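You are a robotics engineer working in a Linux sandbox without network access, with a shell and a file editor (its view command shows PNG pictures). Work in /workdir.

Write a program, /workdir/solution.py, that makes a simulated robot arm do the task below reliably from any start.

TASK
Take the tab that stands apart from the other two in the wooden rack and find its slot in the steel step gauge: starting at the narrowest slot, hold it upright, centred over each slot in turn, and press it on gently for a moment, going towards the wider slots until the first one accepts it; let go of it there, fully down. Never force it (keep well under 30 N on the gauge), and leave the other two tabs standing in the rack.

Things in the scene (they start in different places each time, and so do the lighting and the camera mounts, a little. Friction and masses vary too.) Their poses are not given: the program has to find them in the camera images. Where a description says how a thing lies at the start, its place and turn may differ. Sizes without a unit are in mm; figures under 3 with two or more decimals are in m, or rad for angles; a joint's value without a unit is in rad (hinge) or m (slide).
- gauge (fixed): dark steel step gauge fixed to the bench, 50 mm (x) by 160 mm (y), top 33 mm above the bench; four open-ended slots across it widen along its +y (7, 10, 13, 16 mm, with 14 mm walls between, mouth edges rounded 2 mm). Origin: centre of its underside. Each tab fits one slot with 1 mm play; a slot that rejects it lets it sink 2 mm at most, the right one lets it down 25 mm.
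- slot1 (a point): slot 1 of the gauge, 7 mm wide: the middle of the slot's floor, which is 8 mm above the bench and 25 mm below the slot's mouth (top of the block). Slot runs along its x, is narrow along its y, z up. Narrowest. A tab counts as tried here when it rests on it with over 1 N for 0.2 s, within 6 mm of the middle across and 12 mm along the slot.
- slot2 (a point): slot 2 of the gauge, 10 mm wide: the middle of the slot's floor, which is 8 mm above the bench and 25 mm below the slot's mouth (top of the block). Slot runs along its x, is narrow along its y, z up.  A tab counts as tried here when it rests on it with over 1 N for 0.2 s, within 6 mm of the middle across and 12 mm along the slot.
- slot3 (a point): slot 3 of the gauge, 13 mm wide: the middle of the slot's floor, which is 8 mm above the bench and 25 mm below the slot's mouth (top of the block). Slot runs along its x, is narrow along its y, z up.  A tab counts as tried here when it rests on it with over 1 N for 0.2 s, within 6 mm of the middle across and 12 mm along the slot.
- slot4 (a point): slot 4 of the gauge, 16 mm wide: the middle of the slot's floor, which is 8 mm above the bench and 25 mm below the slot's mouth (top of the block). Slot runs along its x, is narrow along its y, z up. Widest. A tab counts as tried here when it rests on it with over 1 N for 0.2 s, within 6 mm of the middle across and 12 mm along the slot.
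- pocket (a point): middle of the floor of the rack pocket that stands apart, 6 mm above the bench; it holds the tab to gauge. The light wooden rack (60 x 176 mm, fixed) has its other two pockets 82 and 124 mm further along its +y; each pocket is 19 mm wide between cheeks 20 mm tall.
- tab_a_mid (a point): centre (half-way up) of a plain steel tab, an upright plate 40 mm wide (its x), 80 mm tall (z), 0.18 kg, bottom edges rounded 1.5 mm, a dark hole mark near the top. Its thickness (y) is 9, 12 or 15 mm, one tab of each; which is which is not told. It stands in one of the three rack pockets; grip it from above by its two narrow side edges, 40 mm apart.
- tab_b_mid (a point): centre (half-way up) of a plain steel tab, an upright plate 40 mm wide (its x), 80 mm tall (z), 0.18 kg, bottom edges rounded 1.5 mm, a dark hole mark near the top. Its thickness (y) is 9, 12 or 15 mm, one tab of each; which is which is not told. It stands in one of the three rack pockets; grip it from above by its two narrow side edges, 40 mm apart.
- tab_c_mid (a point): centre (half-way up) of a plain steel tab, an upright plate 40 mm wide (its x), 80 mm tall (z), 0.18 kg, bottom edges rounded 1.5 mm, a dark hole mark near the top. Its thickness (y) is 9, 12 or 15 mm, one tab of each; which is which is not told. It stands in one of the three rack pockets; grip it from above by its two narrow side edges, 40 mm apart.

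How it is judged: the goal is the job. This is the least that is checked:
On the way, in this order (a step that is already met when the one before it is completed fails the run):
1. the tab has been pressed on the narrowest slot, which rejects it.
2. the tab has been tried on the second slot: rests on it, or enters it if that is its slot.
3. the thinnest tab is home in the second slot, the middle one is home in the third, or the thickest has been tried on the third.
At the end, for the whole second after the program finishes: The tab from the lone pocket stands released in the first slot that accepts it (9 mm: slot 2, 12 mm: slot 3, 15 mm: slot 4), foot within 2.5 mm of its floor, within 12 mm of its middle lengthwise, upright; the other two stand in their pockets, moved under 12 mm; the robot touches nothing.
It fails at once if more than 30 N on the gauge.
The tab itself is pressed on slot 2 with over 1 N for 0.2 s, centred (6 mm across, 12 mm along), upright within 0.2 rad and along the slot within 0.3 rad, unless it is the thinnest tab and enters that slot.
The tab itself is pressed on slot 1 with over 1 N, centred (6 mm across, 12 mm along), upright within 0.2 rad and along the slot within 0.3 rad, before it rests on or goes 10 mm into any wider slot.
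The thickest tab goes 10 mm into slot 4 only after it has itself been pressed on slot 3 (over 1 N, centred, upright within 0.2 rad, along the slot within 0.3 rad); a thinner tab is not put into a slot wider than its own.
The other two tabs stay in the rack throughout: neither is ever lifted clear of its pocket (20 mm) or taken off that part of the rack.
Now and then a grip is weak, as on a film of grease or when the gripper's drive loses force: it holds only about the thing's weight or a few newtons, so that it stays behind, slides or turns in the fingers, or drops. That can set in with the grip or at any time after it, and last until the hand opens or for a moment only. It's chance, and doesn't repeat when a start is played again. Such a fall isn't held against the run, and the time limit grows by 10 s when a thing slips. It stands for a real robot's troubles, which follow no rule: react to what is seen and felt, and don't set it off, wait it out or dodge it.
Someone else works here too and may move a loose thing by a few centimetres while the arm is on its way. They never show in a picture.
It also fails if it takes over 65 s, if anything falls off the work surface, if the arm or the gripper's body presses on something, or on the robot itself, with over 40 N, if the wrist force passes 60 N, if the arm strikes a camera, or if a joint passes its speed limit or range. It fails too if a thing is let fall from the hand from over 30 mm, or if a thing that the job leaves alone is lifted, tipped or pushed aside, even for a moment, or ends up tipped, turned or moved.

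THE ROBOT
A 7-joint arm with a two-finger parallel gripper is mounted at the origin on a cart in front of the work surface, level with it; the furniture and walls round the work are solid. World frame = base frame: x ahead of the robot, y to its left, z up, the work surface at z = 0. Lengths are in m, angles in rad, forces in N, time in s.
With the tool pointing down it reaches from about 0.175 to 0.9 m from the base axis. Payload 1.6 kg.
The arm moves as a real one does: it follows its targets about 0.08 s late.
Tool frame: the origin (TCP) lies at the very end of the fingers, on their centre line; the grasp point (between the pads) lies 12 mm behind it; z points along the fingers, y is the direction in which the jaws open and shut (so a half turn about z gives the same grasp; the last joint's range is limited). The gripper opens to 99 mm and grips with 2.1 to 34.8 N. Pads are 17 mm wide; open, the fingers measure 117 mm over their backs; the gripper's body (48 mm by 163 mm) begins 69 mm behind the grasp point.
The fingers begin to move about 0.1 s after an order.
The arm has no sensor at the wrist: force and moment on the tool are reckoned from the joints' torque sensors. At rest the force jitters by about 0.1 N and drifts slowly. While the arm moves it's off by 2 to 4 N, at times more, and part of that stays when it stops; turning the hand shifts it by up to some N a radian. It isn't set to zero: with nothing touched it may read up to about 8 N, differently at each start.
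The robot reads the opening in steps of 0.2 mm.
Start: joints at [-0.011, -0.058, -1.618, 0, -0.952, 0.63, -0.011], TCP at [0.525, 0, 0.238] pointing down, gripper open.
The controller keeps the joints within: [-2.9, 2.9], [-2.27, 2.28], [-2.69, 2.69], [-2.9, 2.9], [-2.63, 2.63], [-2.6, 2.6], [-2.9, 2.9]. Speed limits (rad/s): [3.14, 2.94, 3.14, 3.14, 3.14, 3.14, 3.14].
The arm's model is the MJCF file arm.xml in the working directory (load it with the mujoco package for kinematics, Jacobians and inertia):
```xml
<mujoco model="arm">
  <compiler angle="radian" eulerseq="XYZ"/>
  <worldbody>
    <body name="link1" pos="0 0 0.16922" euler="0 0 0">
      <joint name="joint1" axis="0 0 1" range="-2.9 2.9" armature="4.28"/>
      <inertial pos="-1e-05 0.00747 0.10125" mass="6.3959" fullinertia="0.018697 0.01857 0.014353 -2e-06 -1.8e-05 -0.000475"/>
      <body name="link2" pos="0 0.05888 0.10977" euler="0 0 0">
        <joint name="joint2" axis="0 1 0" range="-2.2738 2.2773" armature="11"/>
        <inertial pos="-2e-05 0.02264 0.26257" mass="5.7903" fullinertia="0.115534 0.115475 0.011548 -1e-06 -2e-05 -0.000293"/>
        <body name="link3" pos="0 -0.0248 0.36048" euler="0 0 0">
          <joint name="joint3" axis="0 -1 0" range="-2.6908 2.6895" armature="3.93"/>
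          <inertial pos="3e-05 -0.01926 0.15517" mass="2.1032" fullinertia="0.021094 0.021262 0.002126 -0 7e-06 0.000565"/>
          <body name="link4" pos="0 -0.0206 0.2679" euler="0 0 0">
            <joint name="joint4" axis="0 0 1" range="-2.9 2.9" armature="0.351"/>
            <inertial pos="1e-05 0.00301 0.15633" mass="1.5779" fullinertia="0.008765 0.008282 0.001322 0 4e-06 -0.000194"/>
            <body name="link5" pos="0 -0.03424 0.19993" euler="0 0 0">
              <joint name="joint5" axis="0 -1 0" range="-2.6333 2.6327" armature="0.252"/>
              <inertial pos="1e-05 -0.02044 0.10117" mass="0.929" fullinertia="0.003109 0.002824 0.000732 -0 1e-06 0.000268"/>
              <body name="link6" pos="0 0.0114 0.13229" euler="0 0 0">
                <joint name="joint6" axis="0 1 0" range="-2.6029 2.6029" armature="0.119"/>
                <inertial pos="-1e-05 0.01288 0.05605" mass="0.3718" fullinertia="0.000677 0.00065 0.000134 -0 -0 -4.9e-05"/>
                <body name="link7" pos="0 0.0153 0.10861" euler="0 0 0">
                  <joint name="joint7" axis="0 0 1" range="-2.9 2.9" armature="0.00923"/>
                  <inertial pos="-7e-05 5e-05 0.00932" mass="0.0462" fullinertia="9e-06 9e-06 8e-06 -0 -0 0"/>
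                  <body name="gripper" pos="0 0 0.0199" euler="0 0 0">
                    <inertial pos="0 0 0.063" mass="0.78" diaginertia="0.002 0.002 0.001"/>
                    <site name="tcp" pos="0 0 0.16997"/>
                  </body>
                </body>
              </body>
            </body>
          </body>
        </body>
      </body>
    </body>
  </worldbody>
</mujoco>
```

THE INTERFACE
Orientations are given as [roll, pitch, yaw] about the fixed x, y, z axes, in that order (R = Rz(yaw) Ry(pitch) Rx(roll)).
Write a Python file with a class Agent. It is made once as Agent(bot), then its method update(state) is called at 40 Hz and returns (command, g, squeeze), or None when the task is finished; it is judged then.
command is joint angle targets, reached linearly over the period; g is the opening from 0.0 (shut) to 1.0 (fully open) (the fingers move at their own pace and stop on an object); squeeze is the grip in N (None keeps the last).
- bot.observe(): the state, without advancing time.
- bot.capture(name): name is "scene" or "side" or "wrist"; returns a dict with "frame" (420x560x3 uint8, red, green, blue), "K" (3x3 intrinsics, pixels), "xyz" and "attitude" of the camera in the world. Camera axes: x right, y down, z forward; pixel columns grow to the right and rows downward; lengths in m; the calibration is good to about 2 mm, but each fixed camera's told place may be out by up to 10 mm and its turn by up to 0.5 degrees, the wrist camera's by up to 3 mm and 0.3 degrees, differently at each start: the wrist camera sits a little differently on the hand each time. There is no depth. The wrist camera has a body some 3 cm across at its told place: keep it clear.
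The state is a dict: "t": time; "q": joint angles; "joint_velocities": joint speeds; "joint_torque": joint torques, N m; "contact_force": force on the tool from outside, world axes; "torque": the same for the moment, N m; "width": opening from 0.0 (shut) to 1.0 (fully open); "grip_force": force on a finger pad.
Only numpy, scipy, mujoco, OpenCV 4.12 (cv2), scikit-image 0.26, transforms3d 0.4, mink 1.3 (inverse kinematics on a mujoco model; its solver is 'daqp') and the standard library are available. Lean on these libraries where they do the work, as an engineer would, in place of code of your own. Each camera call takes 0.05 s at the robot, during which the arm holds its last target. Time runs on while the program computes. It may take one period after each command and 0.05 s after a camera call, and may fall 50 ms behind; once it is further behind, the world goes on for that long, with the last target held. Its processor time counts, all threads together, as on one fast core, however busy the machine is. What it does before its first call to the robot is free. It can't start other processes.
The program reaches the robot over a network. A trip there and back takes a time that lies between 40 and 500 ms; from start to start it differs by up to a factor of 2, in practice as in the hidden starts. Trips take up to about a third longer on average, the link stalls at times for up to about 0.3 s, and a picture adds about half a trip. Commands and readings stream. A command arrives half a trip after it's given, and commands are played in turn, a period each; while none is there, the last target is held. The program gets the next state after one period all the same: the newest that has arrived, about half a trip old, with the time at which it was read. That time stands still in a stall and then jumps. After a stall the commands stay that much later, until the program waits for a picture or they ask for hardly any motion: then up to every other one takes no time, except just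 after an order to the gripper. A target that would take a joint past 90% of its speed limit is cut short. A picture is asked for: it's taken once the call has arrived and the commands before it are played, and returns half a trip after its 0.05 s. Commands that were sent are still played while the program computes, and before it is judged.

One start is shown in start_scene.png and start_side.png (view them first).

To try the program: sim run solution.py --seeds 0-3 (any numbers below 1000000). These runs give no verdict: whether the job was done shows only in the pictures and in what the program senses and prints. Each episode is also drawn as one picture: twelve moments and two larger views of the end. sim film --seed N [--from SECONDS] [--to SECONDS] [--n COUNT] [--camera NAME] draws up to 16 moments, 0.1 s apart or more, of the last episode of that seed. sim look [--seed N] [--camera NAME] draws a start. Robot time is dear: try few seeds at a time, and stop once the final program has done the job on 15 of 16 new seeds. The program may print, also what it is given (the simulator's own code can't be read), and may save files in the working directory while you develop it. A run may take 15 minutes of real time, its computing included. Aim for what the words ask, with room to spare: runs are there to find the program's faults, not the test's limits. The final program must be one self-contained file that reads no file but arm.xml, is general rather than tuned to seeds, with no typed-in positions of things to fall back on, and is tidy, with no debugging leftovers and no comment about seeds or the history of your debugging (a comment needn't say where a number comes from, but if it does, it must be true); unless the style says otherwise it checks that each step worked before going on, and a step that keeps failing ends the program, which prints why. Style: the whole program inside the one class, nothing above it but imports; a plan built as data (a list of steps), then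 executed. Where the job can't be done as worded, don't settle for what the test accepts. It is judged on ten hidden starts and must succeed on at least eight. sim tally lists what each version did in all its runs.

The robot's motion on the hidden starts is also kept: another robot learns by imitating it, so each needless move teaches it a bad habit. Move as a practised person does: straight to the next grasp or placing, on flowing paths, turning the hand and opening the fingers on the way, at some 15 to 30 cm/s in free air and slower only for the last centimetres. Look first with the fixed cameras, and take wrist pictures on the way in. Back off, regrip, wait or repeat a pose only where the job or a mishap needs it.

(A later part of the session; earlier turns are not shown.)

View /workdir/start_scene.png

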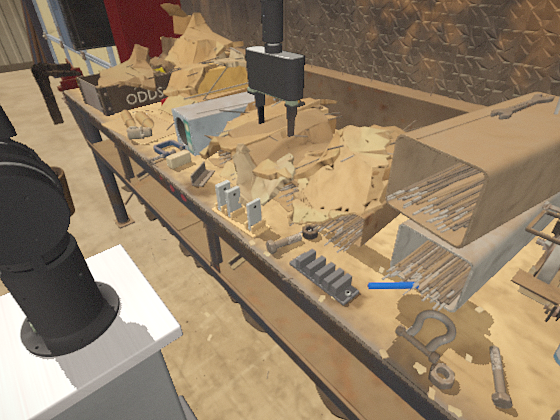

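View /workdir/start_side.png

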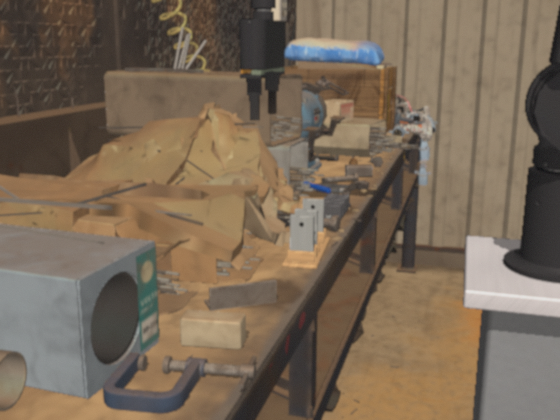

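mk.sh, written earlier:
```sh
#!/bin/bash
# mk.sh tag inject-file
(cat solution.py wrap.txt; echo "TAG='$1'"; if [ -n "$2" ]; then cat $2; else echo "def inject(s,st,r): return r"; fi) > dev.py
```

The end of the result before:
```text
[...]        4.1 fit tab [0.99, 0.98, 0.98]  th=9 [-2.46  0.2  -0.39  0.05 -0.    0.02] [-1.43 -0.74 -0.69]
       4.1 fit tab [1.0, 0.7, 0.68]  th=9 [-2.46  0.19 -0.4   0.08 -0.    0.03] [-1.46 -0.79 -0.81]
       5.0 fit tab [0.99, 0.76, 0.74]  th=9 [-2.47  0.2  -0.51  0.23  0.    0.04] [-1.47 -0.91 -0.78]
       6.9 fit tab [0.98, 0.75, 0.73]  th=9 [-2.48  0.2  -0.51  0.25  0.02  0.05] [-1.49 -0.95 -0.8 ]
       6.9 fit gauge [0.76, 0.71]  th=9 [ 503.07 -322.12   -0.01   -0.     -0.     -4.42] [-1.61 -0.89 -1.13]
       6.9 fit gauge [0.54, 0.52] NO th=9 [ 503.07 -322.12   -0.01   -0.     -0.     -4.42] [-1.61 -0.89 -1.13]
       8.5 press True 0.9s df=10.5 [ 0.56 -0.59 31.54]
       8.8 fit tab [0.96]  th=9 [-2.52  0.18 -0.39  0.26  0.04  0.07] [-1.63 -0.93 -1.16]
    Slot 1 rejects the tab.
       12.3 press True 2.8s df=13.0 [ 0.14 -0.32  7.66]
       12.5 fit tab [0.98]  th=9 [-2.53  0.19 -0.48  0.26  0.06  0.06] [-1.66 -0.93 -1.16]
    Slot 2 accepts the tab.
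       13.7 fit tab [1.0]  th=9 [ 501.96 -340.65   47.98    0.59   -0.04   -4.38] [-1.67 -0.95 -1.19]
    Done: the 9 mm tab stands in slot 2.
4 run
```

```bash
cd /workdir && sed -n 1,480p solution.py
```

```bash
cd /workdir && sed -n 480,1000p solution.py; cat t.sh mk.sh
```

```text
import itertools

import cv2
import mink
import mujoco
import numpy as np
from scipy.optimize import approx_fprime
from scipy.spatial.transform import Rotation
from transforms3d.euler import euler2mat


class Agent:
    """Takes the lone tab from the rack and tries it in the step gauge, narrowest slot first.

    Poses are 4x4 transforms; the tab's frame is at its centre. The belief holds the wrist camera's
    mounting error, the gauge's pose and the tab's pose (in the hand's frame while it is held).
    A step is a generator of robot commands. One that fails raises RuntimeError(why, remedy).
    """

    PERIOD = 0.025
    OPENING = 0.099
    REACH = (0.175, 0.8)
    ATTEMPTS = 4

    SLOT_WIDTHS = (7, 10, 13, 16)  # mm
    SLOT_MIDDLES = (-0.0405, -0.018, 0.0075, 0.036)
    GAUGE_TOP, SLOT_FLOOR, POCKET_FLOOR = 0.033, 0.008, 0.006
    THICKNESSES = (9, 12, 15)  # mm
    HALF_HEIGHT = 0.04
    HOLE_HEIGHT = 0.026  # the hole mark, above the tab's centre

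    GRIP_HEIGHT = 0.014  # of the fingertips above the tab's centre; keeps the gripper's body over the clutter
    MOST_TILT = 0.6  # of the hand, when it picks up a fallen tab
    SQUEEZE = 20.0
    PRESS_FORCE = 7.0
    CARRY_HEIGHT = 0.048  # of the tab's foot

    PIXEL_NOISE = 1.2
    MOUNT_SPREAD = (0.002, 0.002, 0.003, 0.003, 0.003, 0.003)
    CORNERS = np.array(list(itertools.product((0, 1), repeat=3)))
    PARTS = {"mount": slice(0, 6), "gauge": slice(6, 12), "tab": slice(12, 18)}

    # ------------------------------------------------------------------ the plan and its execution

    def __init__(self, bot):
        cv2.setNumThreads(1)
        self.bot = bot
        self.trials = [(self.try_slot, slot) for slot in range(4)] + [(self.release,)]
        self.plan = [(self.survey,), (self.approach,), (self.grip,), (self.lift,), (self.carry,)] + self.trials
        # A remedy is followed by the trials still to do; "again" just repeats the step that failed.
        onward = [(self.lift,), (self.carry,)]
        self.remedies = {
            "bumped": onward,
            "loose": [(self.set_down,), (self.regrip,)] + onward,
            "askew": [(self.set_down,), (self.back_off,), (self.approach,), (self.grip,)] + onward,
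            "lost": [(self.back_off,), (self.seek,), (self.close_in,), (self.grip,)] + onward,
        }

        model = mujoco.MjModel.from_xml_path("arm.xml")
        self.arm, self.measured_arm = mink.Configuration(model), mink.Configuration(model)
        self.reach_task = mink.FrameTask("tcp", "site", 1, 1)
        self.posture_task = mink.PostureTask(model, 1e-2)
        self.limits = [mink.ConfigurationLimit(model, min_distance_from_limits=0.05)]

        walls = -58 + np.cumsum([0] + [14 + width for width in self.SLOT_WIDTHS])
        self.gauge_boxes = [self.box((-25, 25), (-80, 80), (0, 8))]
        self.gauge_boxes += [self.box((-25, 25), (y, y + 14), (8, 33)) for y in walls]
        self.trio_boxes = [self.box((-20, 20), (y - 6, y + 6), (24, 86)) for y in (0, 82, 124)]
        self.cheek_boxes = [self.box((-24, 24), (y, y + 6), (0, 27)) for y in (-15, 9)]

        self.belief = {name: np.eye(4) for name in self.PARTS}
        self.covariance = np.eye(18)
        self.forget("mount", self.MOUNT_SPREAD)
        self.random = np.random.default_rng(0)
        self.state = self.target = self.lens = self.rack = self.lost_at = self.free_force = None
        self.opening, self.thickness, self.slot, self.aside = self.OPENING, 12, 0, 0.0
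        self.held = self.loose = self.seated = self.gauge_measured = False
        self.commands = self.execute()

    def update(self, state):
        self.state = state
        return next(self.commands, None)

    def execute(self):
        self.arm.update(self.state["q"])
        self.target = self.hand()
        steps, failures = list(self.plan), {}
        while steps:
            action, *arguments = step = steps[0]
            try:
                yield from action(*arguments)
                steps.pop(0)
            except RuntimeError as fault:
                why, remedy = fault.args
                failures[step] = failures.get(step, 0) + 1
                print(f"{self.state['t']:.1f} s, {action.__name__}: {why}")
                if remedy is None or failures[step] >= self.ATTEMPTS:
                    print(f"Giving up: {why}.")
                    return
                if remedy != "again":
                    self.free_force = None
                    steps = self.remedies[remedy] + [s for s in steps if s in self.trials]
        print(f"Done: the {self.thickness} mm tab stands in slot {self.slot + 1}.")

    # ------------------------------------------------------------------ steps

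    def survey(self):
        """Find the rack and the gauge before moving."""
        scene, side, wrist = (self.picture(name) for name in ("scene", "side", "wrist"))
        witnesses = [side, self.blank(wrist, [(wrist["hand"], wrist["fingers"])])]
        rack_score, self.rack = self.search(scene, witnesses, self.trio_boxes, 2 * np.pi)
        scene = self.blank(scene, [(self.rack, self.trio_boxes)])
        gauge_score, self.belief["gauge"] = self.search(scene, witnesses, self.gauge_boxes, np.pi)
        if min(gauge_score, rack_score) < 0.85:
            raise RuntimeError("the gauge or the rack cannot be seen", "again")
        # Which end of the gauge is which shows only from close by; until then, take it to run like the rack.
        if self.belief["gauge"][:3, 1] @ self.rack[:3, 1] < 0:
            self.belief["gauge"] = self.belief["gauge"] @ self.pose(turn=(0, 0, np.pi))
        yield self.command(self.target)

    def approach(self):
        """Come over the lone tab and measure its place and thickness with the wrist camera."""
        standing = self.pose((0, 0, self.POCKET_FLOOR + self.HALF_HEIGHT))
        self.opening = 0.07
        yield from self.move(*self.swing(self.raised(self.rack @ standing @ self.grasp(), 0.052)), overlap=0.4)
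        view = self.picture("wrist")
        clear = self.blank(view, [(view["hand"], view["fingers"])])
        near, far = (self.match(clear, self.trio_boxes[:1], self.rack @ self.pose((0, y, 0)), 0.015)[0]
                     for y in (0.042, 0.082))
        if near > max(far + 0.2, 0.6):
            self.rack = self.rack @ self.pose((0, 0.124, 0), (0, 0, np.pi))
            raise RuntimeError("this tab has a close neighbour: the lone one is at the other end", "again")
        options = []
        for thickness in self.possible_thicknesses():
            exposed = [self.box((-20, 20), (-thickness / 2, thickness / 2), (26, 86))]
            _, T = self.match_turns(clear, exposed, self.rack, 0.04, np.linspace(-0.18, 0.18, 9))
            options.append((T @ standing, thickness))
        if self.best_fit(view, options, [0.004, 0.004, 1e-4, 0.003, 0.003, 0.05], 0.35) < 0.35:
            raise self.lost("the tab is not standing in its pocket", self.rack)
        error = (self.belief["tab"] - self.rack)[:2, 3]
        self.rack[:2, 3] += error
        if not self.gauge_measured:  # the scene camera is out by much the same at the gauge
            self.belief["gauge"][:2, 3] += 0.7 * np.clip(error, -0.015, 0.015)
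        self.forget("mount", self.MOUNT_SPREAD)  # the tab between the fingers will show it better

    def grip(self):
        """Go down astride the tab and close on its narrow edges."""
        goal = self.belief["tab"] @ self.grasp(self.belief["tab"])
        above = goal @ self.pose((0, 0, -0.036))
        yield from self.move(above, goal, overlap=0.25)
        yield from self.close()

    def lift(self):
        """Lift the tab clear and see that it came along, firmly and in the usual grasp."""
        lowest = self.apply(self.target @ self.belief["tab"], self.corners(self.tab_boxes()))[..., 2].min()
        yield from self.move(self.raised(self.target, max(self.CARRY_HEIGHT - lowest, 0.015)))
        self.check_grasp(self.picture("wrist"))
        if self.off_grasp(0.03, 0.25):
            raise RuntimeError("the tab sits askew in the fingers", "askew")
        if self.loose:
            raise RuntimeError("the tab has slipped in the fingers", "loose")

    def carry(self):
        """Bring the tab over the next slot and measure the gauge against it."""
        # Stopping short, on the robot's side, keeps the hand's long body off whatever stands behind the gauge.
        goal = self.over_slot(self.CARRY_HEIGHT, self.aside or 0.015) @ self.pose((0, 0.008, 0))
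        yield from self.move(self.holding(goal))
        view = self.picture("wrist")
        self.free_force = self.state["contact_force"]
        self.check_grasp(view)
        if not self.gauge_measured:
            self.measure_gauge(view)
        if self.off_grasp(0.016, 0.4):
            raise RuntimeError("the tab has slipped too far to be pressed on the gauge", "askew")
        if np.linalg.norm((self.over_slot(0) - goal)[:2, 3]) > 0.055:
            raise RuntimeError("the slot is further off than it seemed from afar", "again")

    def try_slot(self, slot):
        """Press the tab on a slot; if it goes in, follow it down to the floor."""
        if self.seated:
            return
        self.slot, self.loose = slot, False
        excess = self.thickness - self.SLOT_WIDTHS[slot]
        rest = self.GAUGE_TOP - (0.001 if excess < 3 else 0)  # a near fit sinks into the rounded mouth
        start = self.holding(self.over_slot(rest + 0.0012, self.aside))
        if self.foot()[2] < self.GAUGE_TOP + 0.005:
            up = self.GAUGE_TOP + 0.007 - self.foot()[2]
            yield from self.move(self.raised(self.target, up), self.raised(start, 0.005), start, overlap=0.17)
        else:
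            yield from self.move(self.raised(start, 0.005), start, overlap=0.2)
        pressed = yield from self.press([rest, self.SLOT_FLOOR] if excess < 0 else [rest])
        view = self.picture("wrist")
        self.check_grasp(view)
        self.seated = self.centred_at(self.SLOT_FLOOR)
        if self.seated:
            print(f"Slot {slot + 1} accepts the tab.")
            return
        # A tab that the gauge pushed up through the fingers has borne on it with more than its weight.
        rejected = excess > 0 and self.centred_at(rest) and (pressed or self.loose)
        if self.loose:
            print("The grip is weak: taking the tab afresh.")
            yield from self.straighten()
            yield from self.regrip()
        elif not rejected:
            self.measure_gauge(view)
        if not rejected:
            raise RuntimeError(f"the tab did not bear squarely on slot {slot + 1}", "again")
        print(f"Slot {slot + 1} rejects the tab.")

    def release(self):
        """Let go, withdraw, and see that the tab stayed down in its slot."""
        self.let_go(0.06)
        yield from self.until(lambda: self.width() > 0.048, "the fingers do not open")
        yield from self.move(self.raised(self.target, 0.055))
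        view = self.picture("wrist")
        seated = self.over_slot(self.SLOT_FLOOR, self.aside)
        quality = self.best_fit(view, [(seated, self.thickness)], [0.003, 0.001, 0.001, 0.02, 0.005, 0.02], 0.4)
        if quality < 0.4 or self.belief["tab"][2, 3] > seated[2, 3] + 0.0025:
            raise RuntimeError("the tab did not stay down in its slot", None)

    # ------------------------------------------------------------------ steps for mishaps

    def set_down(self):
        """Stand the tab in its pocket, where it can be gripped afresh."""
        # A tilted hand has to lean away from the other tabs.
        pocket = self.rack if self.off_grasp(0.03, 0.25) else self.facing(self.rack)

        def over_pocket(height):
            return self.holding(pocket @ self.pose((0, 0, height + self.HALF_HEIGHT)))

        route = [over_pocket(self.POCKET_FLOOR + 0.003)]
        if np.linalg.norm((route[0] - self.target)[:2, 3]) > 0.008 or self.lean() > 0.1:
            yield from self.move(self.raised(self.target, 0.04), *self.swing(over_pocket(0.07)), overlap=0.3)
            self.check_grasp(self.picture("wrist"))
            route = [over_pocket(0.035), over_pocket(self.POCKET_FLOOR + 0.003)]
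        yield from self.move(*route, overlap=0.15)
        yield from self.press([self.POCKET_FLOOR])
        self.check_grasp(self.picture("wrist"))

    def straighten(self):
        """Bring the tab upright about its foot, so that it can stand unheld for a moment."""
        for _ in range(self.ATTEMPTS):
            if self.lean() < 0.04:
                return
            if self.lean() > 0.6:
                raise self.lost("the tab has fallen over", self.hand())
            upright = self.over_slot(0)
            upright[:3, 3] = self.foot(self.hand()) + (0, 0, self.HALF_HEIGHT + 0.0005)
            yield from self.move(self.holding(upright))
            self.check_grasp(self.picture("wrist"))
        raise RuntimeError("the tab keeps turning in the fingers", "again")

    def regrip(self):
        """Open the fingers for an instant and take the standing tab again."""
        yield from self.move(self.raised(self.hand(), 0.0003))  # any load left on the tab would flick it over
        shifted = self.off_grasp(0.007, 0.1)
        self.let_go(0.048)
        yield from self.hold(0.1)
        if shifted:
            yield from self.move(self.belief["tab"] @ self.grasp())
        self.opening = 0
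        yield from self.hold(0.35)
        yield from self.close()

    def back_off(self):
        """Let go of whatever is left in the fingers and rise clear."""
        self.let_go(0.09)
        yield from self.hold(0.2)
        yield from self.move(self.raised(self.target, max(0.12 - self.target[2, 3], 0.01)))

    def seek(self):
        """Look down round the place where the tab was lost."""
        upright = self.pose(turn=(0, 0, self.yaw(self.facing(self.rack))))
        for offset in (-0.03, 0.05, -0.11):
            lookout = self.pose((*self.lost_at, 0.15)) @ upright @ self.pose((0, offset, 0)) @ self.grasp()
            yield from self.move(*self.swing(lookout), overlap=0.3)
            view = self.picture("wrist")
            options = self.hunt(view, self.fallen_poses(view), [0.002, 0.002, 0.002, 0.08, 0.04, 0.06])
            if self.best_fit(view, options, [0.003] * 3 + [0.08] * 3, 0.65) >= 0.65:
                return
        raise RuntimeError("the tab cannot be found", None)

    def close_in(self):
        """Line up with the tab as it lies, and measure it again from close by."""
        T = self.belief["tab"]
        over = T @ self.pose(turn=(0, 0, np.pi))
        if T[2, 2] < np.cos(self.MOST_TILT):
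            self.belief["tab"] = T if T[2, 1] < 0 else over
        else:
            self.belief["tab"] = self.facing(T)
        self.opening = 0.065
        goal = self.belief["tab"] @ self.grasp(self.belief["tab"])
        yield from self.move(*self.swing(goal @ self.pose((0, 0, -0.07))), overlap=0.3)
        view = self.picture("wrist")
        spread = [0.002, 0.002, 0.002, 0.05, 0.03, 0.03]
        options = self.hunt(view, self.jitter(self.belief["tab"][None], spread, 600), spread)
        if self.best_fit(view, options, spread, 0.5) < 0.5:
            raise self.lost("the tab is not where it seemed to be", T)

    # ------------------------------------------------------------------ the hand and what it holds

    def hand(self):
        self.measured_arm.update(self.state["q"])
        return self.measured_arm.get_transform_frame_to_world("tcp", "site").as_matrix()

    def width(self):
        return self.state["width"] * self.OPENING

    def grasp(self, tab=None):
        """The hand's pose in the tab's frame: from the top, with the camera on the +y side.

        With a tab that has fallen over (on to its +y face) the hand tilts only part of the way,
        and least when that is away from the robot, towards whatever stands on the bench."""
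        extra = 0
        if tab is not None and tab[2, 2] < np.cos(self.MOST_TILT):
            outward = max(tab[:2, 2] @ tab[:2, 3] / np.linalg.norm(tab[:2, 3]), 0)
            extra = np.arccos(tab[2, 2]) - self.MOST_TILT * (1 - outward / 2)
        sink = np.sin(extra) * (self.thickness / 2000 - 0.0065)
        down = self.pose((0, sink, self.GRIP_HEIGHT * np.cos(extra)), np.pi * np.array([1, -1, 0]) / np.sqrt(2))
        down[:3, :3] = self.pose(turn=(extra, 0, 0))[:3, :3] @ down[:3, :3]
        return down

    def facing(self, T):
        """T or its half turn about z, whichever has its +y towards the wrist camera."""
        return T if T[:3, 1] @ self.target[:3, 0] < 0 else T @ self.pose(turn=(0, 0, np.pi))

    def inward(self):
        """The direction along the slots that points towards the robot."""
        along, place = self.belief["gauge"][:3, 0], self.belief["gauge"][:3, 3]
        return -np.sign(along @ place) * along

    def over_slot(self, height, inward=0.0):
        """The tab's pose when upright over the present slot with its foot at this height."""
        centre = (0, self.SLOT_MIDDLES[self.slot], height + self.HALF_HEIGHT)
        return self.facing(self.pose(inward * self.inward()) @ self.belief["gauge"] @ self.pose(centre))

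    def holding(self, tab):
        """The hand's pose that puts the held tab at this pose."""
        return tab @ np.linalg.inv(self.belief["tab"])

    def foot(self, hand=None):
        hand = self.target if hand is None else hand
        return self.apply(hand @ self.belief["tab"], np.array([0, 0, -self.HALF_HEIGHT]))

    def centred_at(self, level):
        """Whether the held tab is upright and central in the present slot, with its foot at this level."""
        along, across, height = self.apply(np.linalg.inv(self.belief["gauge"]), self.foot(self.hand()))
        across -= self.SLOT_MIDDLES[self.slot]
        return abs(across) < 0.003 and abs(along) < 0.011 and -0.004 < height - level < 0.002 and self.lean() < 0.08

    def lean(self):
        return np.arccos(min((self.hand() @ self.belief["tab"])[2, 2], 1))

    def off_grasp(self, most_shift, most_turn):
        """Whether the held tab is further than this from where the usual grasp has it."""
        shift, turn = self.gap(self.belief["tab"], np.linalg.inv(self.grasp()))
        return shift > most_shift or turn > most_turn

    def possible_thicknesses(self):
        """The thickness is measured anew in every picture until the gauge is reached."""
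        return [self.thickness] if self.gauge_measured else self.THICKNESSES

    def close(self):
        """Close on the tab and measure it between the fingers while it is still where it was."""
        self.opening = 0
        yield from self.until(lambda: self.width() < 0.042, "the fingers do not close")
        yield from self.hold(0.05)
        if self.width() < 0.036:
            raise self.lost("the fingers closed on nothing", self.belief["tab"])
        # The jaws centre the tab and square it to themselves.
        T = np.linalg.inv(self.hand()) @ self.belief["tab"]
        squaring = np.cross(T[:3, 0], (0, -1, 0))
        T[:3, :3], T[1, 3] = self.pose(turn=squaring)[:3, :3] @ T[:3, :3], 0
        self.belief["tab"], self.held = T, True
        view = self.picture("wrist")
        known = np.sqrt(np.diag(self.covariance)[self.PARTS["tab"]])
        spread = [0.0003, 0.001, known[2] + 0.0001, known[3] + 0.002, 0.003, 0.003]
        # The camera may sit off to one side by more than a fit can draw in.
        self.best_fit(view, [(T @ self.pose((x, 0, 0)), self.thickness) for x in (-0.0025, 0, 0.0025)], spread, 0.5)
        self.check_grasp(view, spread)
        self.loose = False

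    def let_go(self, opening):
        if self.held:
            self.belief["tab"] = self.hand() @ self.belief["tab"]
        self.held, self.opening = False, opening

    def lost(self, why, T):
        """The fault that sets off a search for the tab around pose T."""
        self.lost_at = T[:2, 3]
        return RuntimeError(why, "lost")

    def check_grasp(self, view, spread=(0.0003, 0.0002, 0.0015, 0.004, 0.003, 0.003)):
        """Measure the tab in the fingers, and note whether the grip has given way.

        The usual spread expects a tab that moves at all to slide lengthwise."""
        # Whatever its thickness, the face that the camera sees stays where it was.
        starts = {thickness: self.belief["tab"] @ self.pose((0, (self.thickness - thickness) / 2000, 0))
                  for thickness in self.possible_thicknesses()}
        quality = self.best_fit(view, [(T, thickness) for thickness, T in starts.items()], spread, 0.55)
        if quality < 0.85:
            spread = [0.0002, 0.001, 0.001, 0.03, 0.003, 0.003]
            slipped = self.hunt(view, view["hand"] @ self.slipped_poses(), spread)
            options = [(np.linalg.inv(view["hand"]) @ T, thickness) for T, thickness in slipped]
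            least = quality + 0.08 if quality >= 0.55 else 0.55
            if max(quality, self.best_fit(view, options, spread, least)) < 0.55:
                raise self.lost("the tab is not to be seen in the fingers", view["hand"])
        shift, turn = self.gap(starts[self.thickness], self.belief["tab"])
        self.loose |= shift > 0.002 or turn > 0.04 or self.state["grip_force"] < self.SQUEEZE / 2

    def measure_gauge(self, view):
        """Fit the gauge to a wrist picture, in which part of it may be covered.

        The search across the slots stops short of their pitch. Turning it end for end needs a clearly better fit."""
        field, rough, least = self.edge_field(view), self.belief["gauge"], 0.25
        grid = itertools.product(np.arange(-0.027, 0.028, 0.003), np.arange(-0.018, 0.019, 0.003), [0])
        shifts = np.array(list(grid)) @ rough[:3, :3].T
        for T in (rough, rough @ self.pose(turn=(0, 0, np.pi))):
            kept, self.belief = self.belief, {**self.belief, "gauge": T}
            points, _, normals, _ = (samples[::3] for samples in self.model_edges(view, "gauge"))
            self.belief, found = kept, []
            for turn in np.linspace(-0.24, 0.24, 13):
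                turned = T @ self.pose(turn=(0, 0, turn))
                pixels = self.project(view, self.apply(turned, points) + shifts[:, None])
                scores = self.agreement(field, pixels @ (1, 1j), normals @ (1, 1j) * np.exp(-1j * turn)).sum(1)
                found.append((scores.max(), self.pose(shifts[scores.argmax()]) @ turned))
            options = [(pose, self.thickness) for _, pose in sorted(found, key=lambda f: -f[0])[:2]]
            quality = self.best_fit(view, options, [0.004, 0.004, 1e-4, 1e-4, 1e-4, 0.03], least, "gauge")
            if quality >= least:
                least, self.gauge_measured = quality + 0.08, True
        if not self.gauge_measured:
            raise RuntimeError("the gauge is not where it seemed to be", "again")

    # ------------------------------------------------------------------ motion

    def command(self, T):
        """The order that takes the hand to pose T; also watches the grip and the hand's clearance."""
        if self.held and self.width() < 0.034:
            raise self.lost("the tab has left the fingers", self.hand())
        if self.held and self.free_force is not None and not self.aside:
            if (self.state["contact_force"] - self.free_force) @ self.inward() > 9:
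                self.aside = 0.009
                self.target = self.hand()
                raise RuntimeError("the hand brushes something behind the gauge: giving way along the slot", "again")
        self.reach_task.set_target(mink.SE3.from_matrix(T))
        for _ in range(2):
            posture = self.arm.q
            posture[3] *= 0.95
            self.posture_task.set_target(posture)
            tasks = [self.reach_task, self.posture_task]
            self.arm.integrate_inplace(mink.solve_ik(self.arm, tasks, 1, "daqp", 1e-8, limits=self.limits), 1)
        if np.linalg.norm(self.reach_task.compute_error(self.arm)) > 0.01:
            raise RuntimeError("the pose is out of the arm's reach", None)
        self.target = T
        return self.arm.q, self.opening / self.OPENING, self.SQUEEZE

    def hold(self, seconds):
        for _ in range(round(seconds / self.PERIOD)):
            yield self.command(self.target)

    def until(self, condition, why):
        for _ in range(round(2 / self.PERIOD)):
            if condition():
                return
            yield self.command(self.target)
        raise RuntimeError(why, "again")

    def move(self, *goals, overlap=0.0):
        """Through the goals in minimum-jerk strokes; each starts overlap seconds before the last has ended."""
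        origin = last = self.target
        strokes, clock = [], 0.0
        for goal in goals:
            shift = goal[:3, 3] - last[:3, 3]
            turn = cv2.Rodrigues(goal[:3, :3] @ last[:3, :3].T)[0].ravel()
            distance, angle = np.linalg.norm(shift), np.linalg.norm(turn)
            duration = max(0.15 + 2 * distance ** 0.5, distance / 0.19, 0.15 + 0.9 * angle ** 0.5, angle / 1.1)
            start = max(clock - min(overlap, 0.6 * duration), 0)
            strokes.append((start, duration, shift, turn))
            last, clock = goal, start + duration
        resting = self.state["contact_force"]
```

```text
        resting = self.state["contact_force"]
        for tick in range(1, int(clock / self.PERIOD) + 2):
            T = origin.copy()
            for start, duration, shift, turn in strokes:
                u = np.clip((tick * self.PERIOD - start) / duration, 0, 1)
                u = u ** 3 * (10 - 15 * u + 6 * u * u)
                T[:3, :3] = cv2.Rodrigues(u * turn)[0] @ T[:3, :3]
                T[:3, 3] += u * shift
            force = self.state["contact_force"]
            if min(np.linalg.norm(force), np.linalg.norm(force - resting)) > 18:
                self.target = self.hand()
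                why = "the hand has met something"
                raise RuntimeError(why, "bumped") if self.held else self.lost(why, self.target)
            yield self.command(T)

    def swing(self, goal):
        """Goals that bring the hand round to a pose on the side away from the last joint's stop."""
        def heading(T):
            return np.angle((T[1, 1] - 1j * T[0, 1]) / (T[0, 3] + 1j * T[1, 3]))

        here, there = heading(self.target), heading(goal)
        if abs(there - here) < 2.8:
            return [goal]
        x, y, z = (self.target[:3, 3] + goal[:3, 3]) / 2
        half_way = self.pose((x, y, max(z, 0.16)), (0, 0, np.arctan2(y, x) + (here + there) / 2))
        return [half_way @ self.pose(turn=(0, np.pi, 0)), goal]

    def press(self, levels):
        """Lower the tab until it bears with a gentle force; returns False if nothing resists it.

        It creeps where its foot may meet one of the given levels. The target never leads the
        measured height by much, which bounds the force however late the readings are."""
        free, speed, bearing = self.state["contact_force"][2], 0.0, 0.0
        most_friction = free + 4
        for _ in range(round(6 / self.PERIOD)):
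            height, aim = self.foot(self.hand())[2], self.foot()[2]
            force = self.state["contact_force"][2] - free
            if not any(-0.004 < height - level < 0.0003 for level in levels):  # so far it is only the joints' friction
                free = min(free + 0.3 * force, most_friction)
            bearing = bearing + self.PERIOD if force > 0.65 * self.PRESS_FORCE else 0
            if bearing > 0.2:
                return True
            if height < levels[-1] - 0.0035:  # the tab cannot be that low: it has slid up between the pads
                self.belief["tab"] = self.belief["tab"] @ self.pose((0, 0, levels[-1] - 0.0005 - height))
                self.loose = True
                return False
            sliding = levels[-1] + 0.0012 < aim and height < levels[0] - 0.0018 and force < 4
            wanted = 0.022 if sliding else np.clip(0.0007 * (self.PRESS_FORCE - force), 0, 0.006)
            speed = min(wanted, speed + 0.004)
            room = aim - (height - (0.005 if sliding else 0.0022))
            drop = np.clip(room, 0, speed * self.PERIOD)
            if force > 2 * self.PRESS_FORCE:
                drop = min(aim - (height - 0.001), 0)
            yield self.command(self.raised(self.target, -drop))
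        return False

    # ------------------------------------------------------------------ geometry

    @staticmethod
    def pose(xyz=(0, 0, 0), turn=(0, 0, 0)):
        """Homogeneous transform from a translation and a rotation vector."""
        T = np.eye(4)
        T[:3, :3] = cv2.Rodrigues(np.array(turn, float))[0]
        T[:3, 3] = xyz
        return T

    @staticmethod
    def apply(T, points):
        return points @ T[:3, :3].T + T[:3, 3]

    @staticmethod
    def box(x, y, z):
        """Lower and upper corner, in m, of a box given by its three extents in mm."""
        return np.array([x, y, z], float).T / 1000

    @staticmethod
    def yaw(T):
        return np.arctan2(T[1, 0], T[0, 0])

    @staticmethod
    def gap(A, B):
        """Distance and angle between two poses."""
        return np.linalg.norm((A - B)[:3, 3]), np.linalg.norm(cv2.Rodrigues(A[:3, :3].T @ B[:3, :3])[0])

    def raised(self, T, height):
        return self.pose((0, 0, height)) @ T

    def tab_boxes(self):
        return [self.box((-20, 20), (-self.thickness / 2, self.thickness / 2), (-40, 40))]

    def hand_boxes(self):
        inner = self.width() * 500 + 1.5
        return [self.box((-9, 9), (inner, inner + 10), (-90, 1)),
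                self.box((-9, 9), (-inner - 10, -inner), (-90, 1)),
                self.box((-24, 24), (-85, 85), (-140, -92))]

    def corners(self, boxes):
        return np.array(boxes)[:, self.CORNERS, np.arange(3)]

    def ray_depth(self, eye, points, T, boxes):
        """Where each ray eye -> point first meets the boxes (1 = at the point, inf = never)."""
        inverse = np.linalg.inv(T)
        start = self.apply(inverse, eye)
        ray = self.apply(inverse, points) - start + 1e-12
        t = (np.array(boxes) - start)[None] / ray[:, None, None]
        near, far = t.min(2).max(2), t.max(2).min(2)
        return np.where((near < far) & (far > 0), near, np.inf).min(1)

    # ------------------------------------------------------------------ vision

    def picture(self, name):
        """A view: the picture, its camera and a map of where it has the colour of steel."""
        shot = self.bot.capture(name)
        self.state = self.bot.observe()
        image = cv2.GaussianBlur(shot["frame"].astype(np.float32), (0, 0), 0.7)
        red, blue = image[..., 0] + 4, image[..., 2] + 4
        warmth = (red - blue) / (red + blue)
        steel = np.clip((0.15 - warmth) / 0.12, 0, 1) * np.clip((warmth + 0.25) / 0.1, 0, 1)
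        steel[::2, ::2] += 0.05  # a correlation is undefined on a perfectly even patch
        told = self.pose(shot["xyz"])
        told[:3, :3] = euler2mat(*shot["attitude"])
        view = {"image": image, "steel": steel, "K": np.array(shot["K"]), "told": told, "hand": None}
        if name == "wrist":
            if self.lens is None:  # the camera's told place on the hand, taken while the arm is still at rest
                self.lens = np.linalg.inv(self.hand()) @ told
            view["hand"] = told @ np.linalg.inv(self.lens)
            view["fingers"] = self.hand_boxes()
        return view

    def camera(self, view, belief=None):
        if view["hand"] is None:
            return view["told"]
        return view["told"] @ (belief or self.belief)["mount"]

    def project(self, view, points, belief=None):
        T = self.camera(view, belief)
        p = (points - T[:3, 3]) @ T[:3, :3] @ view["K"].T
        return p[..., :2] / np.maximum(p[..., 2:], 1e-3)

    def unproject(self, view, pixel, height):
        T = self.camera(view)
        ray = T[:3, :3] @ np.linalg.solve(view["K"], [*pixel, 1])
        return T[:3, 3] + ray * (height - T[2, 3]) / ray[2]

    @staticmethod
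    def paint(canvas, outlines, value):
        for pixels in outlines:
            hull = cv2.convexHull(np.clip(pixels * 16, -1e6, 1e6).astype(np.int32))
            cv2.fillConvexPoly(canvas, hull, value, cv2.LINE_8, 4)

    def blank(self, view, solids):
        """The view with the given (pose, boxes) solids painted out of its steel map."""
        steel = view["steel"].copy()
        for T, boxes in solids:
            self.paint(steel, self.project(view, self.apply(T, self.corners(boxes))), 0.3)
        return {**view, "steel": steel}

    def match(self, view, boxes, T, reach, unseen=0.0):
        """Slide a silhouette up to reach over the steel map; returns (correlation, pose).

        A silhouette that lies mostly outside the picture scores unseen."""
        points = self.apply(T, self.corners(boxes))
        outlines, middle = self.project(view, points), points.mean((0, 1))
        size = np.array(view["steel"].shape[::-1])
        scale = view["K"][0, 0] / np.linalg.norm(middle - view["told"][:3, 3])
        margin, slide = int(4 + 0.006 * scale), int(reach * scale) + 1
        full = np.array([outlines.min((0, 1)) - margin, outlines.max((0, 1)) + margin + 1]).astype(int)
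        low, high = np.clip(full, 0, size)
        if np.prod(high - low) < 0.5 * np.prod(full[1] - full[0]):
            return unseen, T
        template = np.zeros((high - low)[::-1], np.float32)
        self.paint(template, outlines - low, 1.0)
        start, stop = np.maximum(low - slide, 0), np.minimum(high + slide, size)
        window = view["steel"][start[1]:stop[1], start[0]:stop[0]]
        if window.sum() < 0.3 * template.sum():
            return 0.0, T
        _, score, _, at = cv2.minMaxLoc(cv2.matchTemplate(window, template, cv2.TM_CCOEFF_NORMED))
        moved = self.unproject(view, self.project(view, middle) + start + at - low, middle[2])
        return score, self.pose(moved - middle) @ T

    def match_turns(self, view, boxes, T, reach, turns):
        """The best match among several turns about the vertical."""
        place = self.pose(T[:3, 3])
        spun = (place @ self.pose(turn=(0, 0, a)) @ np.linalg.inv(place) @ T for a in turns)
        return max((self.match(view, boxes, S, reach) for S in spun), key=lambda m: m[0])

    def search(self, view, witnesses, boxes, period):
        """Find a thing anywhere on the bench within reach; other views weigh the candidates."""
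        cells = itertools.product(np.arange(0.3, 0.8, 0.2), np.arange(-0.5, 0.6, 0.2), np.arange(0, period, np.pi / 9))
        found = [self.match(view, boxes, self.pose((x, y, 0), (0, 0, a)), 0.1) for x, y, a in cells]
        distinct = []
        for _, T in sorted(found, key=lambda m: -m[0]):
            if len(distinct) < 6 and self.REACH[0] < np.linalg.norm(T[:2, 3]) < self.REACH[1] and all(
                    np.linalg.norm(T[:3, 3] - S[:3, 3]) > 0.04 or T[:3, 0] @ S[:3, 0] < 0.7 for S in distinct):
                distinct.append(T)
        turns = [a + flip for a in np.linspace(-0.3, 0.3, 11) for flip in np.arange(0, 6, period)]
        refined = [self.match_turns(view, boxes, T, 0.02, turns) for T in distinct]
        weighed = [(score + sum(0.5 * self.match(other, boxes, T, 0.025, 0.5)[0] for other in witnesses), T)
                   for score, T in refined]
        return max(weighed, key=lambda m: m[0], default=(0, np.eye(4)))

    @staticmethod
    def edge_field(view):
        """Edge normals of steel as complex numbers of twice the angle, so that light-dark equals dark-light."""
        logarithm = np.log(view["image"] + 8)
        gradient = cv2.Sobel(logarithm, -1, 1, 0) + 1j * cv2.Sobel(logarithm, -1, 0, 1)
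        field = (gradient ** 2).sum(2)
        field *= cv2.dilate(view["steel"], np.ones((5, 5))) / (np.abs(field) + 0.15)
        field = cv2.GaussianBlur(field.real, (0, 0), 1.5) + 1j * cv2.GaussianBlur(field.imag, (0, 0), 1.5)
        field[[0, -1]] = field[:, [0, -1]] = 0
        return field

    @staticmethod
    def agreement(field, pixels, normals):
        """How well the edge field bears out edges at these pixels with these normals (both as complex numbers)."""
        at = np.ravel_multi_index(((pixels.imag + 0.5).astype(int), (pixels.real + 0.5).astype(int)), field.shape, "clip")
        return (field.take(at) * np.conj(normals) ** 2).real

    def placed(self, name, view, belief=None):
        """World pose of the gauge or the tab when the view was taken."""
        T = (belief or self.belief)[name]
        return view["hand"] @ T if name == "tab" and self.held else T

    def solids(self, view):
        """Everything modelled that can hide an edge, as (pose, boxes)."""
        things = [(self.placed("gauge", view), self.gauge_boxes), (self.placed("tab", view), self.tab_boxes()),
                  (self.rack, self.cheek_boxes)]
        return things + ([(view["hand"], view["fingers"])] if view["hand"] is not None else [])

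    def model_edges(self, view, name):
        """Samples of a body's visible edges: (points on the body, pixels, outward normals, on the outline)."""
        T, eye = self.placed(name, view), self.camera(view)[:3, 3]
        local_eye = self.apply(np.linalg.inv(T), eye)
        points, along, outward = [], [], []
        for box in self.gauge_boxes if name == "gauge" else self.tab_boxes():
            facing = np.array([local_eye < box[0], local_eye > box[1]])
            for axis, i, j in itertools.product(range(3), (0, 1), (0, 1)):
                a, b = (axis + 1) % 3, (axis + 2) % 3
                if not (facing[i, a] or facing[j, b]):
                    continue
                ends = box.copy()
                ends[:, axis] += (0.002, -0.002)
                ends[:, a], ends[:, b] = box[i, a], box[j, b]
                span = np.linalg.norm(np.subtract(*self.project(view, self.apply(T, ends))))
                p = np.linspace(*ends, min(int(span / 3), 80) + 1)
                out = np.zeros(3)
                out[a], out[b] = 2 * i - 1, 2 * j - 1
                points.append(p)
                along.append(np.tile(np.eye(3)[axis], (len(p), 1)))
                outward.append(np.tile(out, (len(p), 1)))
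        points, along, outward = map(np.concatenate, (points, along, outward))
        # The tab's foot and the slots' mouths are rounded: their edges show a little inside the boxes.
        end = -1 if name == "tab" else 1
        rounded = (outward[:, 1] != 0) & (outward[:, 2] == end) & (points[:, 2] * end > 0.03)
        points = points - 0.0004 * outward * rounded[:, None]
        beside = self.apply(T, points + 0.001 * outward)
        depth = np.min([self.ray_depth(eye, beside, *solid) for solid in self.solids(view)], 0)
        pixels = self.project(view, self.apply(T, points))
        tangent = self.project(view, self.apply(T, points + 0.001 * along)) - pixels
        length = np.linalg.norm(tangent, axis=1, keepdims=True)
        normals = tangent[:, ::-1] * (1, -1) / (length + 1e-9)
        normals *= np.sign(np.sum(normals * (self.project(view, beside) - pixels), 1, keepdims=True) + 1e-9)
        outline = np.isinf(depth)
        keep = (depth > 1) & (outline | rounded | (name == "tab")) & (self.apply(T, points)[:, 2] > 0.001)
        keep &= np.all((pixels > 6) & (pixels < np.array(view["steel"].shape[::-1]) - 7), 1)
        return points[keep], pixels[keep], normals[keep], outline[keep]

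    def edge_response(self, view, pixels, normals, doubt, offsets):
        """Colour step across each sample at each offset, and how much it looks like an edge of steel.

        Doubt is how strongly more steel just beyond the edge counts against it."""
        def read(key, shift, sideways=0.0):
            at = pixels[:, None] + normals[:, None] * (offsets + shift)[:, None]
            at = at + sideways * (normals[:, ::-1] * (1, -1))[:, None]
            return cv2.remap(view[key], at.astype(np.float32), None, cv2.INTER_LINEAR)
        step = np.linalg.norm(sum(read("image", 0.75, s) - read("image", -0.75, s) for s in (-1.5, 0, 1.5)) / 3, axis=2)
        gate = read("steel", -2) * (1 - doubt[:, None] * read("steel", 2))
        return step, gate * step / (step + 6)

    def find_edges(self, view, name, radius):
        """Pairs the model's edge samples with edges of the picture within radius pixels.

        Returns (points on the body, pixels found, normals, merit of each find, trust in each sample)."""
        points, pixels, normals, outline = self.model_edges(view, name)
        if not len(points):
            return points, pixels, normals, np.zeros(0), np.zeros(0)
        trust = np.where(outline | (name == "tab"), 1, 0.2)  # inside the gauge's outline, edges shift with the light
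        offsets = np.arange(-radius - 0.5, radius + 0.6, 0.5)
        step, merit = self.edge_response(view, pixels, normals, outline * (0.8 if name == "gauge" else 0.4), offsets)
        peak = (step[:, 1:-1] >= step[:, :-2]) & (step[:, 1:-1] > step[:, 2:])
        merit = merit[:, 1:-1] * peak
        rows, best = np.arange(len(points)), np.argmax(merit * (1 - 0.3 * np.abs(offsets[1:-1]) / radius), 1)
        before, top, after = (step[rows, best + k] for k in range(3))
        vertex = 0.25 * (after - before) / np.maximum(2 * top - before - after, 1e-6)
        shift = offsets[best + 1] + np.clip(vertex, -0.5, 0.5)
        return points, pixels + normals * shift[:, None], normals, merit[rows, best], trust

    def fit(self, view, name):
        """Robust Kalman update of the belief from a body's edges in the view.

        Returns the share of its edge samples that then lie on an edge of the picture."""
        prior, prior_information = self.belief, np.linalg.inv(self.covariance)
        x = np.zeros(18)

        def shifted(x):
            return {key: prior[key] @ self.pose(x[part][:3], x[part][3:]) for key, part in self.PARTS.items()}

        def errors(x):
            belief = shifted(x)
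            seen = self.project(view, self.apply(self.placed(name, view, belief), points), belief)
            return np.sum((seen - pixels) * normals, 1)

        for radius in (5, 3, 2):
            points, pixels, normals, merit, trust = self.find_edges(view, name, radius)
            if len(points) < 20:
                return 0.0
            start, error, jacobian = x, errors(x), approx_fprime(x, errors, 1e-6)
            for _ in range(8):
                miss = error + jacobian @ (x - start)
                weight = trust * merit / (1 + (miss / (0.25 * radius)) ** 2) / self.PIXEL_NOISE ** 2
                information = jacobian.T @ (weight[:, None] * jacobian) + prior_information
                x = np.linalg.solve(information, jacobian.T @ (weight * (jacobian @ start - error)))
            self.belief = shifted(x)
        self.covariance = np.linalg.inv(information)
        return np.average((np.abs(errors(x)) < 1) * np.clip(merit / 0.4, 0, 1), weights=trust)

    def best_fit(self, view, options, spread, least, name="tab"):
        """Fit a body from each (pose, tab thickness) option; adopt the best if its quality reaches least.

        Returns that quality."""
        before = (self.belief, self.covariance, self.thickness)
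        results = [(0.0, before)]
        for T, thickness in options:
            self.belief, self.covariance, self.thickness = {**before[0], name: T}, before[1], thickness
            self.forget(name, spread)
            results.append((self.fit(view, name), (self.belief, self.covariance, thickness)))
        quality, best = max(results, key=lambda result: result[0])
        self.belief, self.covariance, self.thickness = best if quality >= least else before
        return quality

    def forget(self, name, spread):
        """Restart a body's uncertainty at the given deviations (shift, then turn, in its own frame)."""
        part = self.PARTS[name]
        self.covariance = self.covariance.copy()
        self.covariance[part, :] = self.covariance[:, part] = 0
        self.covariance[part, part] = np.diag(np.square(spread))

    # ------------------------------------------------------------------ finding a tab that has moved

    def slipped_poses(self):
        """Poses in the hand that the tab can take by sliding and turning between the pads."""
        slides = itertools.product(np.arange(-0.008, 0.0081, 0.002), np.arange(-0.03, 0.024, 0.002))
        shifts = np.array([self.pose((x, self.belief["tab"][1, 3], z)) for x, z in slides])
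        turns = np.array([self.pose(turn=(0, a, 0)) for a in np.arange(-1.44, 1.45, 0.08)])
        return (shifts[:, None] @ turns @ np.linalg.inv(self.grasp())).reshape(-1, 4, 4)

    def fallen_poses(self, view):
        """Poses of a tab that has come to rest: leaning in its pocket, or with its hole mark on a dark spot."""
        poses = [self.rack @ self.pose((x, -0.012 * a, self.POCKET_FLOOR + 0.005 * abs(a)), (-a, 0, 0))
                 @ self.pose((0, 0, self.HALF_HEIGHT))
                 for x in np.arange(-0.012, 0.013, 0.004) for a in np.arange(-0.5, 0.51, 0.05)]
        grey = view["image"].mean(2)
        disc = cv2.getStructuringElement(cv2.MORPH_ELLIPSE, (21, 21))
        around = cv2.morphologyEx(grey, cv2.MORPH_CLOSE, disc)
        on_steel = cv2.blur(view["steel"], (21, 21)) > 0.6
        _, _, stats, spots = cv2.connectedComponentsWithStats(((grey < 0.55 * around) & on_steel).astype(np.uint8))
        columns, rows = np.round(spots).astype(int).T
        ringed = around > 1.25 * cv2.medianBlur(grey.astype(np.uint8), 31)  # like the gauge's screws
        spots = spots[(stats[:, 4] > 12) & (stats[:, 2:4].max(1) < 20) & ~ringed[rows, columns]]
        turns = np.array([euler2mat(tilt, 0, yaw) for tilt in np.arange(0, 1.9, np.pi / 16)
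                          for yaw in np.arange(0, 2 * np.pi, np.pi / 18)])
        holes = turns @ (0, self.thickness / 2000, self.HOLE_HEIGHT)
        lowest = (turns @ self.corners(self.tab_boxes())[0].T)[:, 2].min(1)
        for spot, support in itertools.product(spots[:8], (0, self.GAUGE_TOP)):
            batch = np.tile(np.eye(4), (len(turns), 1, 1))
            batch[:, :3, :3] = turns
            batch[:, :3, 3] = self.unproject(view, spot, (support - lowest + holes[:, 2])[:, None]) - holes
            over_walls = np.abs(self.apply(np.linalg.inv(self.belief["gauge"]), batch[:, :3, 3])[:, :2]) < (0.035, 0.06)
            poses.extend(batch[over_walls.all(1)] if support else batch)
        poses = np.array(poses)
        others = self.apply(self.rack, self.corners(self.trio_boxes[1:]).mean(1))
        return poses[np.linalg.norm(poses[:, None, :2, 3] - others[:, :2], axis=2).min(1) > 0.03]

    def jitter(self, poses, spread, count):
        noise = self.random.normal(size=(len(poses) * count, 6)) * spread
        steps = np.tile(np.eye(4), (len(noise), 1, 1))
        steps[:, :3, :3], steps[:, :3, 3] = Rotation.from_rotvec(noise[:, 3:]).as_matrix(), noise[:, :3]
        return np.repeat(poses, count, 0) @ steps

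    def hunt(self, view, poses, spread):
        """Narrow many world poses of the tab down to a few options whose edges run along the picture's."""
        field = self.edge_field(view)
        box, eye = self.tab_boxes()[0], self.camera(view)[:3, 3]
        pairs = np.array([p for p in itertools.combinations(range(8), 2) if p[0] ^ p[1] in (1, 2, 4)])
        sides = self.CORNERS[pairs].sum(1) - 1

        def scores(poses):
            turns, places = poses[:, :3, :3], poses[:, :3, 3]
            local_eye = np.einsum("nij,ni->nj", turns, eye - places)
            visible = (local_eye[:, None] * sides > box[1]).any(2)
            pixels = self.project(view, self.corners([box])[0] @ turns.transpose(0, 2, 1) + places[:, None])
            pixels = pixels[..., 0] + 1j * pixels[..., 1]
            run = pixels[:, pairs[:, 1]] - pixels[:, pairs[:, 0]]
            at = pixels[:, pairs[:, 0], None] + run[..., None] * np.linspace(0.1, 0.9, 5)
            length = np.abs(run) + 1e-6
            agreement = self.agreement(field, at, (1j * run / length)[..., None]).mean(2)
            return (agreement * length * visible).sum(1) / (length * visible).sum(1).clip(1) ** 0.8

        poses = poses[np.argsort(-scores(poses))[:40]]
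        for scale in (1, 0.6, 0.35):
            brood = self.jitter(poses, scale * np.array(spread), 30).reshape(-1, 30, 4, 4)
            brood[:, 0] = poses
            merit = scores(brood.reshape(-1, 4, 4)).reshape(-1, 30)
            poses = brood[np.arange(len(brood)), merit.argmax(1)][np.argsort(-merit.max(1))]
        return [(T, self.thickness) for T in poses[:5]]
t () 
{ 
    ( echo "PAR=$2";
    cat inj.txt ) > i.txt;
    ./mk.sh $1 i.txt;
    sim run dev.py --seeds $3
}
#!/bin/bash
# mk.sh tag inject-file
(cat solution.py wrap.txt; echo "TAG='$1'"; if [ -n "$2" ]; then cat $2; else echo "def inject(s,st,r): return r"; fi) > dev.py
```

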